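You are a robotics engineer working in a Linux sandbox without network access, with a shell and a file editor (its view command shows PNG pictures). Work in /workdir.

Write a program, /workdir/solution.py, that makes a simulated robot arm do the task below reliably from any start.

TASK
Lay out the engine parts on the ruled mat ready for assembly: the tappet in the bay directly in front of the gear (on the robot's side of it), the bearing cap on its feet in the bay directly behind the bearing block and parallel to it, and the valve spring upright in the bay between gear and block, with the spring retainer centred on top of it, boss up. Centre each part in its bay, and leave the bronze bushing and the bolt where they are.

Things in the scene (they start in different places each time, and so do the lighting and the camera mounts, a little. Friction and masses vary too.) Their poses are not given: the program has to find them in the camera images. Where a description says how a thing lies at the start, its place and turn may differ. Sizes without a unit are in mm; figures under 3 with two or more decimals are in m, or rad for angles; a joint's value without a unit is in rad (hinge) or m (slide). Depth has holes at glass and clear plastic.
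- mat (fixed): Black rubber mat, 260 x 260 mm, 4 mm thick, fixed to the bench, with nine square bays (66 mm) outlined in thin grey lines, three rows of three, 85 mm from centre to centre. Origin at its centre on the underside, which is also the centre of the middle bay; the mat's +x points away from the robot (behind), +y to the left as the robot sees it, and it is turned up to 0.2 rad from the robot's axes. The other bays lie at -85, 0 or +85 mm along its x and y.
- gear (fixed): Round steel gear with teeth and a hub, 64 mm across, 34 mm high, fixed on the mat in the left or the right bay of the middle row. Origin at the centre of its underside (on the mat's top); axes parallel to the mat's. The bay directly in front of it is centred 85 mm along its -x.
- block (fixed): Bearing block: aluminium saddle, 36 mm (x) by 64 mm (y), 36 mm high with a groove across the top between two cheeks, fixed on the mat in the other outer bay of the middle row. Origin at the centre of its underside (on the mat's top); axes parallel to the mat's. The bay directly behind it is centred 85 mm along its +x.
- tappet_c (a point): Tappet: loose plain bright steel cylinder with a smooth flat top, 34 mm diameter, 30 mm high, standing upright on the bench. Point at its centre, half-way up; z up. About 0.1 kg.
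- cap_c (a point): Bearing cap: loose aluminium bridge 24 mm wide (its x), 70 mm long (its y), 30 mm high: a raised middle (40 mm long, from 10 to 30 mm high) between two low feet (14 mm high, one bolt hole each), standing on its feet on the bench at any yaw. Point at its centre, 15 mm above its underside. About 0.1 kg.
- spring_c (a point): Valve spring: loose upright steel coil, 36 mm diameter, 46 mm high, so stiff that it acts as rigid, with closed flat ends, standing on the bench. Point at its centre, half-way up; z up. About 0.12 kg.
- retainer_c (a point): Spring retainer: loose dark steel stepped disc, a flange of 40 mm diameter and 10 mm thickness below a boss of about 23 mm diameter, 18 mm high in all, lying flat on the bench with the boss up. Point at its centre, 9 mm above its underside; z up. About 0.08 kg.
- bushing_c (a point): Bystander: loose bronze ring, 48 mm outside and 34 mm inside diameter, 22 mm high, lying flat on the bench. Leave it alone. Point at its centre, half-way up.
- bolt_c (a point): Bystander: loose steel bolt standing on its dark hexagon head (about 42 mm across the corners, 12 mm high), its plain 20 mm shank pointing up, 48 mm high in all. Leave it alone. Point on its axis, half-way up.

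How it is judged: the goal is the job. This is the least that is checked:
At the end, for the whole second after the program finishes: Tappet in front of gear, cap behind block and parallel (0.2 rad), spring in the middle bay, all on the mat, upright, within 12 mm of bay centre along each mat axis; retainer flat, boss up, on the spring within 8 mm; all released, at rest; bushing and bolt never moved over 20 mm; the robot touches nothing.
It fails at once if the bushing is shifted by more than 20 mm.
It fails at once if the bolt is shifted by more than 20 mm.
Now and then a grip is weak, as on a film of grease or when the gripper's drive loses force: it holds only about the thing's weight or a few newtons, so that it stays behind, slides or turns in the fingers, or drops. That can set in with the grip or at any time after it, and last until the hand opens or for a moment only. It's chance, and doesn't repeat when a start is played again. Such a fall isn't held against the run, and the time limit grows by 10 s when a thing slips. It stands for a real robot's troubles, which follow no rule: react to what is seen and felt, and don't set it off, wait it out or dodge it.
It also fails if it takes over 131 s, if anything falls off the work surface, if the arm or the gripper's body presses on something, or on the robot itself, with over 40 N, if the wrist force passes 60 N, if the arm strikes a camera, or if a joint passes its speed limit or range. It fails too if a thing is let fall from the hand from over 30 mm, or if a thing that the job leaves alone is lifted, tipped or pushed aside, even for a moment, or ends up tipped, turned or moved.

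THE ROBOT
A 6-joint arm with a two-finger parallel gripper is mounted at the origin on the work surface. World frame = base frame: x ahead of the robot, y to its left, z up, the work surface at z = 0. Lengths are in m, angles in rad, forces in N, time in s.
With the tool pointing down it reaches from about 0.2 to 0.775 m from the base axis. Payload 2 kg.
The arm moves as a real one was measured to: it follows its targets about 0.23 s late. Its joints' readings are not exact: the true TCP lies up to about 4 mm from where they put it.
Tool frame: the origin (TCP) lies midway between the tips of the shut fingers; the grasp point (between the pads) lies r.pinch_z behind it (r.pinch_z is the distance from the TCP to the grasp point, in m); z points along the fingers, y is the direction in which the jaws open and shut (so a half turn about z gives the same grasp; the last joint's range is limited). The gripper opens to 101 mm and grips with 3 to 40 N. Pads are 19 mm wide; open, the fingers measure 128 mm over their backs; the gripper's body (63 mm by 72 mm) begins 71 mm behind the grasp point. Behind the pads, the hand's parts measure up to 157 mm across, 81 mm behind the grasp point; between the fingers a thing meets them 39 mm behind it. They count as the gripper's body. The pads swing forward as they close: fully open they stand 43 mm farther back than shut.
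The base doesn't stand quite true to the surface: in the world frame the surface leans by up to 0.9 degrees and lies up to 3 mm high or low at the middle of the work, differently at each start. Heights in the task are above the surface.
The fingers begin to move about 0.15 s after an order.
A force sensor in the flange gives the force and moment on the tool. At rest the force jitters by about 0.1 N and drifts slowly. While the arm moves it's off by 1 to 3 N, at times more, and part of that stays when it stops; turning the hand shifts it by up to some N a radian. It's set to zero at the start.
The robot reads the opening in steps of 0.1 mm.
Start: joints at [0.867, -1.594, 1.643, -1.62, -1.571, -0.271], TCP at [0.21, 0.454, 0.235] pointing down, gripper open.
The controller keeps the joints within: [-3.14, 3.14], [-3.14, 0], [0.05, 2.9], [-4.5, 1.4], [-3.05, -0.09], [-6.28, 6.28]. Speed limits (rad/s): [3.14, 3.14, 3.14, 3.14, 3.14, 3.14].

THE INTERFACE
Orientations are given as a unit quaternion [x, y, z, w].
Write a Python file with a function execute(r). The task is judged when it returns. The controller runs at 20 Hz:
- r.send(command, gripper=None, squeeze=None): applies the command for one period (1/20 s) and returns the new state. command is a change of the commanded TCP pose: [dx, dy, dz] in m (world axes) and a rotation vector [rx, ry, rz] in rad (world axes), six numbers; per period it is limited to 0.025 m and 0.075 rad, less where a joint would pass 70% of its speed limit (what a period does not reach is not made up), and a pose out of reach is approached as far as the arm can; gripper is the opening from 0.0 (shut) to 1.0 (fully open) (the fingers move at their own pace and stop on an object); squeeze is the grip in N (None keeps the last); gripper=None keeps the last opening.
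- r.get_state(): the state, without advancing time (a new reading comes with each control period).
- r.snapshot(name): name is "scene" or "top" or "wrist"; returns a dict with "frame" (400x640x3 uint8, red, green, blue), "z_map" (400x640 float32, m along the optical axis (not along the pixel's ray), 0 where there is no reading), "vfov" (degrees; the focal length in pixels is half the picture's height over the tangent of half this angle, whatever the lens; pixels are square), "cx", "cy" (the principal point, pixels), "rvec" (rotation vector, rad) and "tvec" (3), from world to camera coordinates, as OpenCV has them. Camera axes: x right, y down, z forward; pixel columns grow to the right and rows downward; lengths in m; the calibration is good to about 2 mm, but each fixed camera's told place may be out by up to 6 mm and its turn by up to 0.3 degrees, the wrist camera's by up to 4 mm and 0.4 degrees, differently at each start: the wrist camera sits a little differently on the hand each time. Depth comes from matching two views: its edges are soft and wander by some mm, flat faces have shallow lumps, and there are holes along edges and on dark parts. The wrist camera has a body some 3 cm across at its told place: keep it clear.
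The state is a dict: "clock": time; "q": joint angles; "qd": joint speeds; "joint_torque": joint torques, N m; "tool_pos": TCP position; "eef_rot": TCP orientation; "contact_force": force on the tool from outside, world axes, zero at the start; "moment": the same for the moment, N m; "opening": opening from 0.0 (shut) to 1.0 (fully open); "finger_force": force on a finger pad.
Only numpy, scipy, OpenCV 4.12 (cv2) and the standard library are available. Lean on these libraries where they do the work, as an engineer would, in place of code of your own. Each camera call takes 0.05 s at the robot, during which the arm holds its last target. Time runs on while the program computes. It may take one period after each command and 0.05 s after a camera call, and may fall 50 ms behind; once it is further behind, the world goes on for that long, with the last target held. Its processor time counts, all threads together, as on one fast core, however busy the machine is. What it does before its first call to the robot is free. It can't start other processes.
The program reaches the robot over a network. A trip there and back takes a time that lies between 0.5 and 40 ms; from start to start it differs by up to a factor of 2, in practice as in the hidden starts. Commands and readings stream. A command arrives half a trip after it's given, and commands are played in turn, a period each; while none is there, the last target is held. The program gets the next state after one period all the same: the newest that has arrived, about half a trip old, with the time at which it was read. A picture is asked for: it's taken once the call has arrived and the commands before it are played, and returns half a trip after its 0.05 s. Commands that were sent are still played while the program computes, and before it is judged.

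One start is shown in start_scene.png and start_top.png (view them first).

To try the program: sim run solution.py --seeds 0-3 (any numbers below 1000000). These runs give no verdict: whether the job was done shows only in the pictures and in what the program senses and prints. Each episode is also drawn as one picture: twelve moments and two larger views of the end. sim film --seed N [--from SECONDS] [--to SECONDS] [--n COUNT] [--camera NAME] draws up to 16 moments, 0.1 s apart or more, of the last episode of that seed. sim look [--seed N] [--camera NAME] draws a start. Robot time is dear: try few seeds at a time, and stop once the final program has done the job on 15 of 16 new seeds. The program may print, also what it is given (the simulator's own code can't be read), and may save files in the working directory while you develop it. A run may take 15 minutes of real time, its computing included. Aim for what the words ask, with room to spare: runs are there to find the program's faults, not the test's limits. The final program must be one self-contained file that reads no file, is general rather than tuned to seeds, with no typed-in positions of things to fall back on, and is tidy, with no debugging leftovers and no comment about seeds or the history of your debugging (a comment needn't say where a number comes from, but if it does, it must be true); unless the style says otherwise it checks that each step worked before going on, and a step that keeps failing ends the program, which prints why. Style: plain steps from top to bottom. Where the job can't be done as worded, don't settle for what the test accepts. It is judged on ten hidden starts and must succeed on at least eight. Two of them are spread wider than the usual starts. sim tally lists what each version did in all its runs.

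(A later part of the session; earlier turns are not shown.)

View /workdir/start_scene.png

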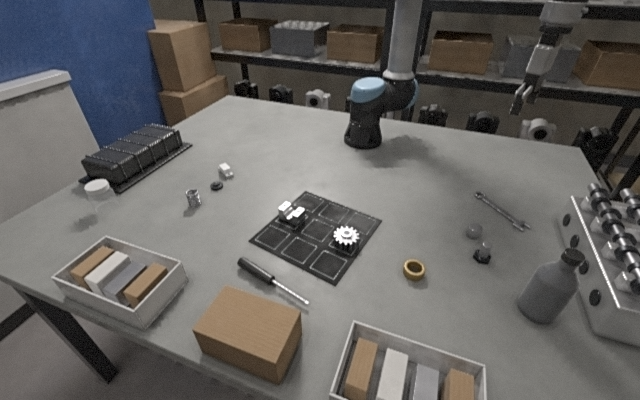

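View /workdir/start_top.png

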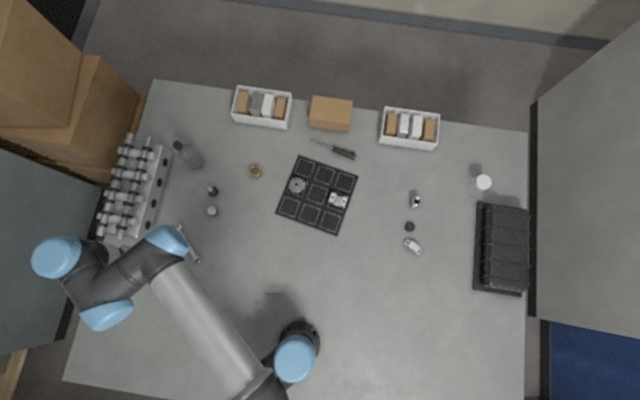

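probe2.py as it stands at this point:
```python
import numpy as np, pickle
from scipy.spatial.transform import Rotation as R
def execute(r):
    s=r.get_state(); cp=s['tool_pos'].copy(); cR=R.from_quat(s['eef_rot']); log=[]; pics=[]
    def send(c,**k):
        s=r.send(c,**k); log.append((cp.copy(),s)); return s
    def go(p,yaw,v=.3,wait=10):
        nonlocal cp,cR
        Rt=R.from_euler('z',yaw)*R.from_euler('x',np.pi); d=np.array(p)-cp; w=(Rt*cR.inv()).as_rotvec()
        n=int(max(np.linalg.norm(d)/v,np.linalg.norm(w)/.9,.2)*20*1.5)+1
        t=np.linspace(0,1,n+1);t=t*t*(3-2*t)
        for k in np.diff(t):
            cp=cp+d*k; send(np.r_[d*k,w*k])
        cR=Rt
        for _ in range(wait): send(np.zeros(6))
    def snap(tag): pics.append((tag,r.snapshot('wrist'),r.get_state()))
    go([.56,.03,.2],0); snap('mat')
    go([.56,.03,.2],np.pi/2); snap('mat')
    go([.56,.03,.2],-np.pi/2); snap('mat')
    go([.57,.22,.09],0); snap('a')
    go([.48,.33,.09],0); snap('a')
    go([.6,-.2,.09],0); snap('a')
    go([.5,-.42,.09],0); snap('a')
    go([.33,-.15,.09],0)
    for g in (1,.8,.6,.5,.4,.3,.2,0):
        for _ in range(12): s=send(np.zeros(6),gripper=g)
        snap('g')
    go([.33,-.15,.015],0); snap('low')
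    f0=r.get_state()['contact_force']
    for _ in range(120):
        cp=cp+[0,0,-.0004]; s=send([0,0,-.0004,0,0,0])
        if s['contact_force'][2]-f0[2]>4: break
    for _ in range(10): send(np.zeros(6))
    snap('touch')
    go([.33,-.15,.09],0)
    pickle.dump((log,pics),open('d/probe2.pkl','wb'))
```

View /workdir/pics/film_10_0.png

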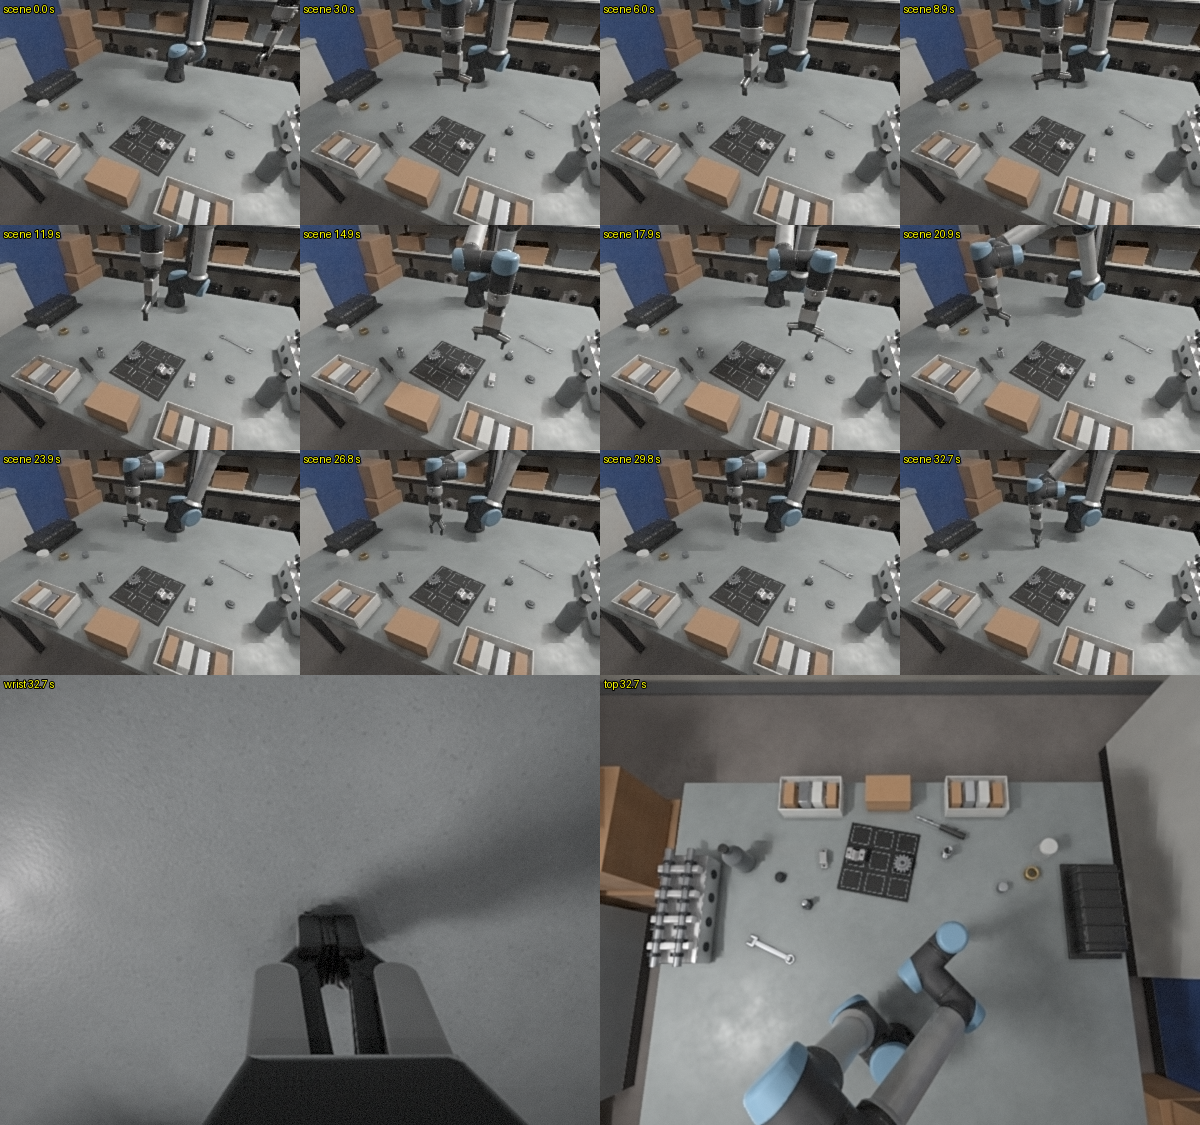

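```bash
cd /workdir; python3 - <<'E'
s=open('probe2.py').read()
s=s.replace("    go([.56,.03,.2],np.pi/2); snap('mat')\n    go([.56,.03,.2],-np.pi/2); snap('mat')\n","    go([.56,.03,.14],0); snap('mat')\n    go([.56,.03,.14],1.57); snap('mat')\n")
s=s.replace("go([.33,-.15,.015],0); snap('low')","go([.33,-.15,.009],0); snap('low'); pickle.dump((log,pics),open('d/probe2.pkl','wb'))")
s=s.replace("range(120)","range(200)").replace("-.0004","-.0001").replace(">4: break",">2: break")
s=s.replace("    for _ in range(10): send(np.zeros(6))\n    snap('touch')","    cp=cp+[0,0,.002]; send([0,0,.002,0,0,0])\n    for _ in range(10): send(np.zeros(6))\n    snap('touch')")
open('probe2.py','w').write(s)
E
sim run probe2.py --seeds 0
cat > v.py <<'E'
import cv2,numpy as np,pickle
from scipy.spatial.transform import Rotation as R
def cloud(c):
  Rm=R.from_rotvec(c['rvec']).as_matrix();C=-Rm.T@c['tvec']
  f=200/np.tan(np.radians(c['vfov']/2));v,u=np.mgrid[:400,:640];z=c['z_map']
  return np.dstack([(u-c['cx'])/f*z,(v-c['cy'])/f*z,z])@Rm+C
def pair(c):
  P=cloud(c);h=cv2.applyColorMap(np.clip((P[...,2]+.01)/.07*255,0,255).astype('u1'),cv2.COLORMAP_JET);h[c['z_map']==0]=0
  return np.hstack([c['frame'][...,::-1],h])
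E
python3 -c "
from v import *
log,pics=pickle.load(open('d/probe2.pkl','rb'))
cv2.imwrite('m.png',np.vstack([pair(pics[i][1]) for i in (0,1,3)]))
cv2.imwrite('m2.png',np.vstack([pair(pics[i][1]) for i in (4,5,6)]))
np.set_printoptions(precision=4,suppress=True,linewidth=150)
for c,s in log[:70:3]+log[-50:-10]: print(round(s['clock'],3),c,s['tool_pos'],s['contact_force'],s['finger_force'])
for t,c,s in pics:
  P=cloud(c);T=R.from_quat(s['eef_rot']).as_matrix();Q=(P-s['tool_pos'])@T;ok=c['z_map']>0
  Rm=R.from_rotvec(c['rvec']).as_matrix();C=-Rm.T@c['tvec']
  print(t,s['opening'],s['tool_pos'],'cam',T.T@(C-s['tool_pos']),'benchz',np.median(P[50:150,250:390,2]))
"
```

View /workdir/m.png

View /workdir/m2.png

```text
seed 0: ran (32.27 s)
  peaks (forces smoothed over 0.04 s; joint_speed as a share of its limit): {'wrist_N': 8.79, 'joint_speed': 0.34}
seed 0 drawn, picture: /workdir/pics/film_11_0.png
1 run
0.033 [0.21   0.4535 0.235 ] [0.2097 0.4539 0.235 ] [ 0.3052  0.1277 -0.0771] 0.0
0.183 [0.2148 0.4477 0.2345] [0.2099 0.4536 0.235 ] [-0.2248  0.6665  0.3508] 0.0
0.333 [0.2247 0.4357 0.2335] [0.2124 0.4506 0.2347] [-0.8791  0.6902  0.2211] 0.0
0.483 [0.2392 0.4182 0.232 ] [0.2192 0.4425 0.2341] [ 0.0402  0.2797 -0.0647] 0.0
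0.633 [0.2576 0.396  0.2302] [0.2306 0.429  0.233 ] [-0.7642  1.5385 -0.7613] 0.0
0.783 [0.2791 0.3699 0.2281] [0.2463 0.4103 0.2314] [-1.5633  0.6235  0.3112] 0.0
0.933 [0.3033 0.3406 0.2256] [0.2657 0.3873 0.2296] [ 0.1272 -0.2039 -1.841 ] 0.0
1.083 [0.3294 0.309  0.223 ] [0.2881 0.3606 0.2273] [0.5112 1.6651 0.5703] 0.0
1.233 [0.3568 0.2759 0.2203] [0.3128 0.3311 0.2249] [ 1.215   0.4236 -0.4726] 0.0
1.383 [0.3848 0.2419 0.2175] [0.3392 0.2995 0.2223] [2.5053 1.7039 0.2476] 0.0
1.533 [0.4129 0.208  0.2147] [0.3667 0.2665 0.2195] [ 0.8508  0.4034 -0.8373] 0.0
1.683 [0.4403 0.1749 0.212 ] [0.3945 0.2329 0.2167] [ 1.8623 -1.1317 -0.5146] 0.0
1.833 [0.4664 0.1433 0.2094] [0.4221 0.1995 0.214 ] [ 2.7027 -1.0388 -0.1418] 0.0
1.983 [0.4906 0.114  0.2069] [0.4488 0.167  0.2114] [ 3.002  -2.5309  0.0693] 0.0
2.133 [0.5121 0.0879 0.2048] [0.4739 0.1363 0.2089] [ 2.6123 -1.9523  0.8331] 0.0
2.283 [0.5305 0.0657 0.2029] [0.497  0.108  0.2066] [ 4.6354 -1.179   0.5859] 0.0
2.433 [0.5449 0.0482 0.2015] [0.5172 0.0831 0.2045] [ 4.2061 -2.6125 -1.3308] 0.0
2.583 [0.5549 0.0362 0.2005] [0.5341 0.0623 0.2028] [ 3.5561 -3.2308  0.1993] 0.0
2.733 [0.5597 0.0304 0.2   ] [0.5469 0.0464 0.2014] [ 4.6092 -2.7145 -1.5938] 0.0
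2.883 [0.56 0.03 0.2 ] [0.555  0.0363 0.2005] [ 4.1261 -4.4288  0.0405] 0.0
3.033 [0.56 0.03 0.2 ] [0.5585 0.0319 0.2001] [ 4.2323 -3.9437  0.1146] 0.0
3.183 [0.56 0.03 0.2 ] [0.5596 0.0305 0.2   ] [ 3.9294 -3.7108 -0.5634] 0.0
3.417 [0.56   0.03   0.1967] [0.5599 0.0301 0.2   ] [ 3.9566 -3.4884 -0.1835] 0.0
3.567 [0.56   0.03   0.1636] [0.5601 0.03   0.198 ] [ 3.8021 -4.3293  0.9373] 0.0
28.392 [ 0.33  -0.15   0.004] [ 0.33   -0.15    0.0045] [ 3.7792 -3.5701  0.2876] 0.0
28.442 [ 0.33   -0.15    0.0039] [ 0.33   -0.15    0.0044] [ 3.8111 -3.7101  0.4082] 0.0
28.492 [ 0.33   -0.15    0.0038] [ 0.33   -0.15    0.0043] [ 3.9837 -3.8275  0.2261] 0.0
28.542 [ 0.33   -0.15    0.0037] [ 0.33   -0.15    0.0042] [ 4.2228 -3.8165  0.1284] 0.0
28.592 [ 0.33   -0.15    0.0036] [ 0.33   -0.15    0.0041] [ 3.9378 -3.6877  0.1557] 0.0
28.642 [ 0.33   -0.15    0.0035] [ 0.33  -0.15   0.004] [ 3.7814 -3.6137  0.374 ] 0.0
28.692 [ 0.33   -0.15    0.0034] [ 0.33   -0.15    0.0039] [ 3.956  -3.5948  0.367 ] 0.0
28.742 [ 0.33   -0.15    0.0033] [ 0.33   -0.15    0.0038] [ 3.7939 -3.6021  0.3822] 0.0
28.792 [ 0.33   -0.15    0.0032] [ 0.33   -0.15    0.0037] [ 4.1014 -3.4258  0.397 ] 0.0
28.842 [ 0.33   -0.15    0.0031] [ 0.33   -0.15    0.0036] [ 4.0816 -3.2616  0.1711] 0.0
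28.892 [ 0.33  -0.15   0.003] [ 0.33   -0.15    0.0035] [ 4.2302 -3.5784  0.4445] 0.0
28.942 [ 0.33   -0.15    0.0029] [ 0.33   -0.15    0.0034] [ 4.2185 -3.3318  0.5693] 0.0
28.992 [ 0.33   -0.15    0.0028] [ 0.33   -0.15    0.0033] [ 4.2136 -3.639   0.5261] 0.0
29.042 [ 0.33   -0.15    0.0027] [ 0.33   -0.15    0.0032] [ 4.0067 -3.4035  0.3117] 0.0
29.092 [ 0.33   -0.15    0.0026] [ 0.33   -0.15    0.0031] [ 4.008  -3.5582  0.2418] 0.0
29.142 [ 0.33   -0.15    0.0025] [ 0.33  -0.15   0.003] [ 4.3256 -3.763   0.4577] 0.0
29.192 [ 0.33   -0.15    0.0024] [ 0.33   -0.15    0.0029] [ 3.7981 -3.9128  0.4264] 0.0
29.242 [ 0.33   -0.15    0.0023] [ 0.33   -0.15    0.0028] [ 3.9075 -3.7559  0.2765] 0.0
29.292 [ 0.33   -0.15    0.0022] [ 0.33   -0.15    0.0027] [ 4.0999 -3.9189  0.2163] 0.0
29.342 [ 0.33   -0.15    0.0021] [ 0.33   -0.15    0.0026] [ 3.2642 -2.938   3.2816] 1.3930802283903176
29.392 [ 0.33   -0.15    0.0041] [ 0.33   -0.1501  0.0026] [ 1.6084 -1.8951  6.826 ] 3.455448316629166
29.442 [ 0.33   -0.15    0.0041] [ 0.33   -0.1501  0.0026] [ 0.6251 -1.2423  9.6407] 4.838944837247254
29.492 [ 0.33   -0.15    0.0041] [ 0.33   -0.15    0.0027] [ 3.5189 -2.9055  0.6046] 0.2038433335837908
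29.542 [ 0.33   -0.15    0.0041] [ 0.33   -0.15    0.0029] [ 3.7262 -3.0955  0.0476] 0.0
29.592 [ 0.33   -0.15    0.0041] [ 0.33   -0.15    0.0032] [ 3.4312 -3.3277  0.1893] 0.0
29.642 [ 0.33   -0.15    0.0041] [ 0.33   -0.15    0.0035] [ 4.0351 -3.3844 -0.3339] 0.0
29.692 [ 0.33   -0.15    0.0041] [ 0.33   -0.15    0.0037] [ 4.0136 -3.6599 -0.2405] 0.0
29.742 [ 0.33   -0.15    0.0041] [ 0.33   -0.15    0.0038] [ 4.3392 -3.2772 -0.0243] 0.0
29.792 [ 0.33   -0.15    0.0041] [ 0.33   -0.15    0.0039] [ 3.7817 -3.2347 -0.313 ] 0.0
29.842 [ 0.33   -0.15    0.0041] [ 0.33  -0.15   0.004] [ 4.0393 -3.7815 -0.0284] 0.0
29.892 [ 0.33   -0.15    0.0041] [ 0.33  -0.15   0.004] [ 4.0821 -3.4421 -0.0833] 0.0
30.033 [ 0.33  -0.15   0.007] [ 0.33   -0.15    0.0041] [ 3.8371 -3.4549  0.0016] 0.0
30.083 [ 0.33   -0.15    0.0149] [ 0.33   -0.15    0.0041] [ 4.0987 -3.5228 -0.2847] 0.0
30.133 [ 0.33   -0.15    0.0264] [ 0.3299 -0.1499  0.0044] [ 3.5501 -3.4729 -0.3982] 0.0
30.183 [ 0.33   -0.15    0.0399] [ 0.3299 -0.1499  0.0059] [ 4.1964 -4.0132 -0.1741] 0.0
30.233 [ 0.33   -0.15    0.0542] [ 0.3298 -0.1498  0.0092] [ 4.0893 -3.6957 -2.0391] 0.0
30.283 [ 0.33   -0.15    0.0677] [ 0.3299 -0.1499  0.0149] [ 5.014  -3.2574 -1.2462] 0.0
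30.333 [ 0.33   -0.15    0.0792] [ 0.3301 -0.1501  0.0228] [ 3.74   -3.7646 -0.9607] 0.0
30.383 [ 0.33   -0.15    0.0871] [ 0.3304 -0.1504  0.0325] [ 4.9981 -2.7829 -1.5646] 0.0
30.433 [ 0.33 -0.15  0.09] [ 0.3307 -0.1507  0.0433] [ 4.2196 -5.9291 -1.2455] 0.0
mat 1.0003174603174603 [0.5599 0.0301 0.2   ] cam [ 0.0827 -0.0104 -0.1734] benchz 0.009109239364589822
mat 1.0003174603174603 [0.56   0.03   0.1404] cam [ 0.0827 -0.0104 -0.1737] benchz 0.008996889784404077
mat 1.0003174603174603 [0.56 0.03 0.14] cam [ 0.0827 -0.0103 -0.1734] benchz 0.00876770290063203
a 1.0003174603174603 [0.57   0.2199 0.09  ] cam [ 0.0827 -0.0104 -0.1734] benchz 0.006570287445614137
a 1.0003174603174603 [0.4802 0.3297 0.09  ] cam [ 0.0829 -0.0102 -0.1734] benchz 0.007200542475495314
a 1.0003174603174603 [ 0.6    -0.1999  0.09  ] cam [ 0.0827 -0.0104 -0.1734] benchz 0.0028438933773819175
a 1.0003174603174603 [ 0.5001 -0.4198  0.09  ] cam [ 0.0828 -0.0105 -0.1734] benchz 0.0008629747386529052
g 1.0003174603174603 [ 0.33 -0.15  0.09] cam [ 0.0827 -0.0104 -0.1734] benchz 0.004216085770155253
g 0.8005257936507937 [ 0.33 -0.15  0.09] cam [ 0.0827 -0.0104 -0.1734] benchz 0.004222413428784294
g 0.599375 [ 0.33 -0.15  0.09] cam [ 0.0827 -0.0104 -0.1734] benchz 0.004224807670311442
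g 0.5001587301587301 [ 0.33 -0.15  0.09] cam [ 0.0827 -0.0104 -0.1734] benchz 0.004199142844385106
g 0.39958333333333335 [ 0.33 -0.15  0.09] cam [ 0.0827 -0.0104 -0.1734] benchz 0.00420292309375947
g 0.3003670634920635 [ 0.33 -0.15  0.09] cam [ 0.0827 -0.0104 -0.1734] benchz 0.004200469097678572
g 0.19979166666666667 [ 0.33 -0.15  0.09] cam [ 0.0827 -0.0104 -0.1734] benchz 0.004226099214201362
g -0.0 [ 0.33 -0.15  0.09] cam [ 0.0827 -0.0104 -0.1734] benchz 0.0042303830532972875
low -0.0 [ 0.33   -0.15    0.0094] cam [ 0.0827 -0.0103 -0.1737] benchz 0.00394454046797417
touch -0.0 [ 0.33   -0.15    0.0041] cam [ 0.0827 -0.0104 -0.1734] benchz 0.003911146898543008
```

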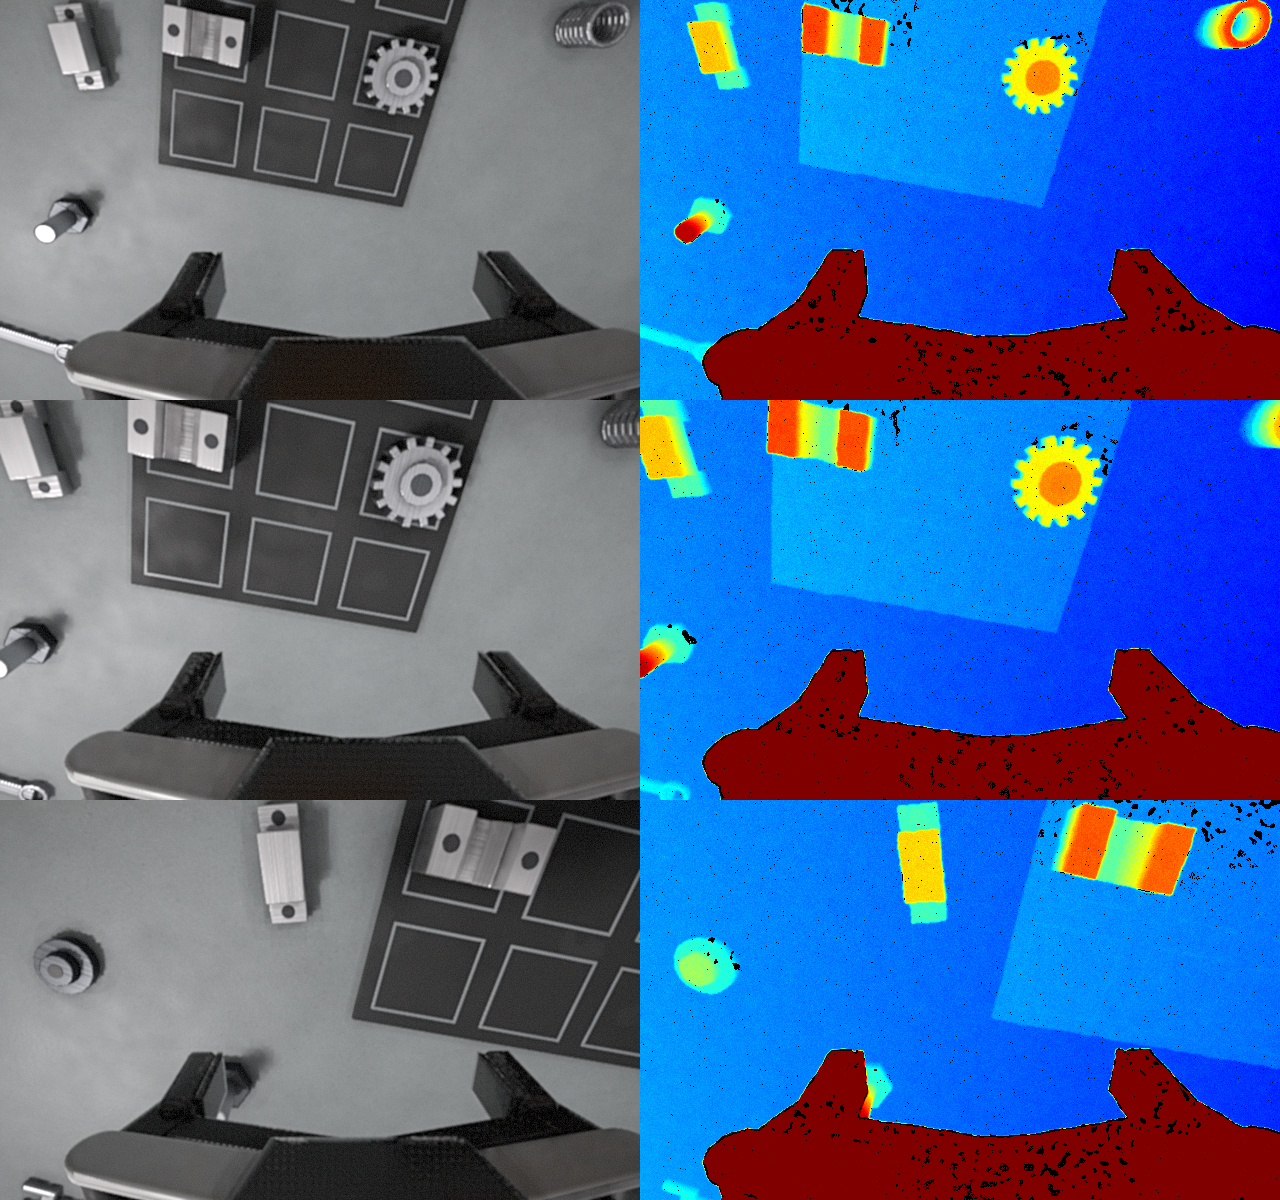

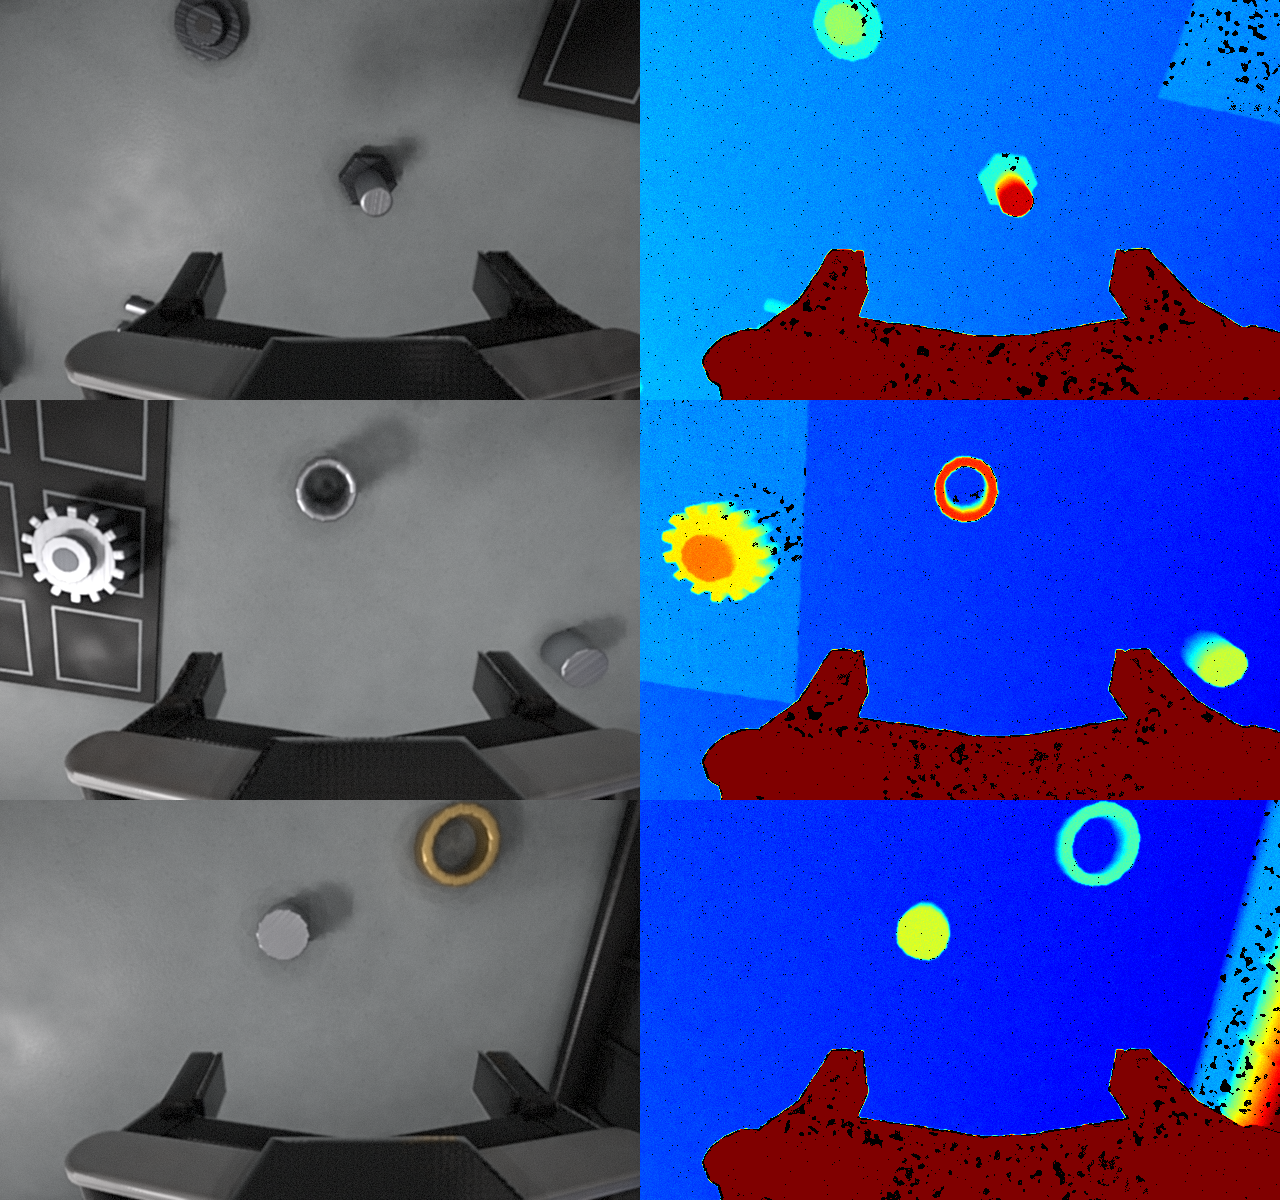

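```bash
cd /workdir; cat > a.py <<'E'
from v import *
import glob
np.set_printoptions(precision=1,suppress=True,linewidth=150)
log,pics=pickle.load(open('d/probe2.pkl','rb'))
def tool(c,s):
  P=cloud(c);T=R.from_quat(s['eef_rot']).as_matrix();Q=(P-s['tool_pos'])@T;return Q[c['z_map']>0]*1000
ims=[]
def rep(c,s):
  Q=tool(c,s);Q=Q[(Q[:,2]<15)&(abs(Q[:,0])<40)]
  o=[]
  for sg in (-1,1):
    q=Q[(Q[:,1]*sg>0)&(abs(Q[:,0]-9)<8)];tip=np.percentile(q[:,2],99.7)
    k=q[(q[:,2]>tip-12)&(q[:,2]<tip-3)];o+=[tip,np.median(k[:,0]),*np.percentile(k[:,1],[3,97])]
  return Q,np.array(o)
for t,c,s in pics:
  if t!='g':continue
  Q,o=rep(c,s);print(round(s['opening'],2),o)
  im=np.zeros((400,800,3),'u1')
  col=cv2.applyColorMap(np.clip((Q[:,0]+15)*6,0,255).astype('u1')[:,None],cv2.COLORMAP_JET)[:,0]
  im[np.clip((Q[:,2]*3+370).astype(int),0,399),np.clip((Q[:,1]*3+250).astype(int),0,499)]=col
  im[np.clip((Q[:,2]*3+370).astype(int),0,399),np.clip((Q[:,0]*3+650).astype(int),0,799)]=col
  im[370]=128;im[:,250]=128;im[:,650]=128;ims.append(im)
cv2.imwrite('m.png',np.vstack([np.hstack(ims[i:i+2]) for i in (0,2,4,6)]))
for f in glob.glob('d/s_*'):
  d=pickle.load(open(f,'rb'));c=d['wrist'][0];s=d['s']
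  Rm=R.from_rotvec(c['rvec']).as_matrix();C=-Rm.T@c['tvec'];T=R.from_quat(s['eef_rot']).as_matrix()
  print(f,rep(c,s)[1],T.T@(C-s['tool_pos'])*1000,R.from_matrix(T.T@Rm.T).as_euler('xyz',degrees=True),c['vfov'])
  z=np.array([k['z_map'] for k in d['top']])[:,230:270,330:420]
  print('   top noise',np.std(z[0]-z[1])/1.41*1000)
E
python3 a.py
cat > b.py <<'E'
from v import *
import glob
ims=[]
for f in sorted(glob.glob('d/s_*'))[:4]:
  d=pickle.load(open(f,'rb'));row=[]
  for n in ('top','scene'):
    c=dict(d[n][0]);z=np.array([k['z_map'] for k in d[n]]);c['z_map']=z.sum(0)/np.maximum((z>0).sum(0),1)
    P=cloud(c);ok=(c['z_map']>0)&(P[...,0]>.15)&(P[...,0]<.85)&(abs(P[...,1])<.65)
    q=P[ok];m=abs(q[:,2])<.025
    for t in(.008,.004,.003,.003):
      A=np.c_[q[:,:2],np.ones(len(q))];co=np.linalg.lstsq(A[m],q[m,2],rcond=None)[0];h=q[:,2]-A@co;m=abs(h)<t
    print(f,n,co,h[m].std())
    H=np.full((176,326),-1.);np.maximum.at(H,(((.85-q[:,0])/.004).astype(int),((.65-q[:,1])/.004).astype(int)),h)
    im=cv2.applyColorMap(np.clip((H+.005)/.06*255,0,255).astype('u1'),cv2.COLORMAP_JET);im[H<-.5]=0
    row.append(cv2.resize(im,None,fx=2,fy=2,interpolation=0))
  ims.append(np.hstack(row))
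cv2.imwrite('m2.png',np.vstack(ims))
E
python3 b.py
```

View /workdir/m.png

View /workdir/m2.png

```text
1.0 [-47.5   8.4 -60.  -48.1 -46.3   8.2  52.1  64.6]
0.8 [-26.5   8.4 -51.6 -38.4 -25.    8.5  41.8  53.7]
0.6 [-16.9   8.7 -41.3 -28.7 -15.3   8.6  31.7  43.4]
0.5 [-13.2   8.8 -36.  -23.5 -12.1   8.5  27.   38.9]
0.4 [-10.4   8.9 -30.8 -18.6  -9.8   8.3  21.9  33.6]
0.3 [ -7.9   8.8 -26.1 -14.3  -7.5   8.5  16.7  29.3]
0.2 [ -6.4   8.8 -21.   -9.2  -6.2   8.6  11.8  23.6]
-0.0 [ -5.2   8.6 -11.6  -0.5  -4.5   8.8   0.5  14.6]
d/s_1999.pkl [-43.3  12.8 -60.4 -48.3 -42.8  12.3  51.6  62.4] [  82.7  -10.4 -173.4] [-21.5  -0.   89.9] 56.70390096737691
   top noise 66.67441
d/s_8176.pkl [-48.2  10.8 -61.2 -49.2 -47.1  10.6  50.9  62. ] [  82.7  -10.4 -173.4] [-21.5  -0.   89.9] 56.70390096737691
   top noise 75.0544
d/s_5824.pkl [-46.3   7.7 -60.7 -48.9 -46.1   7.5  51.2  62.9] [  82.7  -10.4 -173.4] [-21.5  -0.   89.9] 56.70390096737691
   top noise 74.5507
d/s_267.pkl [-47.    8.9 -63.7 -52.1 -46.8   9.   47.9  59.4] [  82.7  -10.4 -173.4] [-21.5  -0.   89.9] 56.70390096737691
   top noise 76.515305
d/s_227.pkl [-43.3  10.7 -61.2 -49.4 -42.3  10.6  50.9  62.2] [  82.7  -10.4 -173.4] [-21.5  -0.   89.9] 56.70390096737691
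   top noise 64.20126
d/s_5686.pkl [-47.6  10.  -62.1 -50.6 -46.7  10.4  49.6  60.5] [  82.7  -10.4 -173.4] [-21.5  -0.   89.9] 56.70390096737691
   top noise 81.539505
d/s_9074.pkl [-46.6   9.6 -63.  -50.8 -46.7   9.   49.4  60.8] [  82.7  -10.4 -173.4] [-21.5  -0.   89.9] 56.70390096737691
   top noise 68.50984
d/s_5856.pkl [-49.3  10.6 -60.1 -48.2 -48.2  10.3  52.   63.6] [  82.7  -10.4 -173.4] [-21.5  -0.   89.9] 56.70390096737691
   top noise 80.696266
d/s_1999.pkl top [-0.00059878  0.01332295 -0.00222274] 0.0013753632134398358
d/s_1999.pkl scene [-0.00207197  0.01115153  0.0010354 ] 0.0009773648118868072
d/s_227.pkl top [-0.01092092 -0.00277896  0.0061668 ] 0.0013824158692546213
d/s_227.pkl scene [-0.01092255 -0.00132811  0.01189897] 0.0009591487481696406
d/s_267.pkl top [-0.01425897  0.00425906  0.00317359] 0.0013876240299538103
d/s_267.pkl scene [-0.01092649  0.00247271 -0.00181604] 0.0009384547818575511
d/s_5686.pkl top [ 0.01027762  0.01133553 -0.0047311 ] 0.0013706030823336182
d/s_5686.pkl scene [ 0.00459818  0.0135542  -0.0009661 ] 0.0009025643933490966
```

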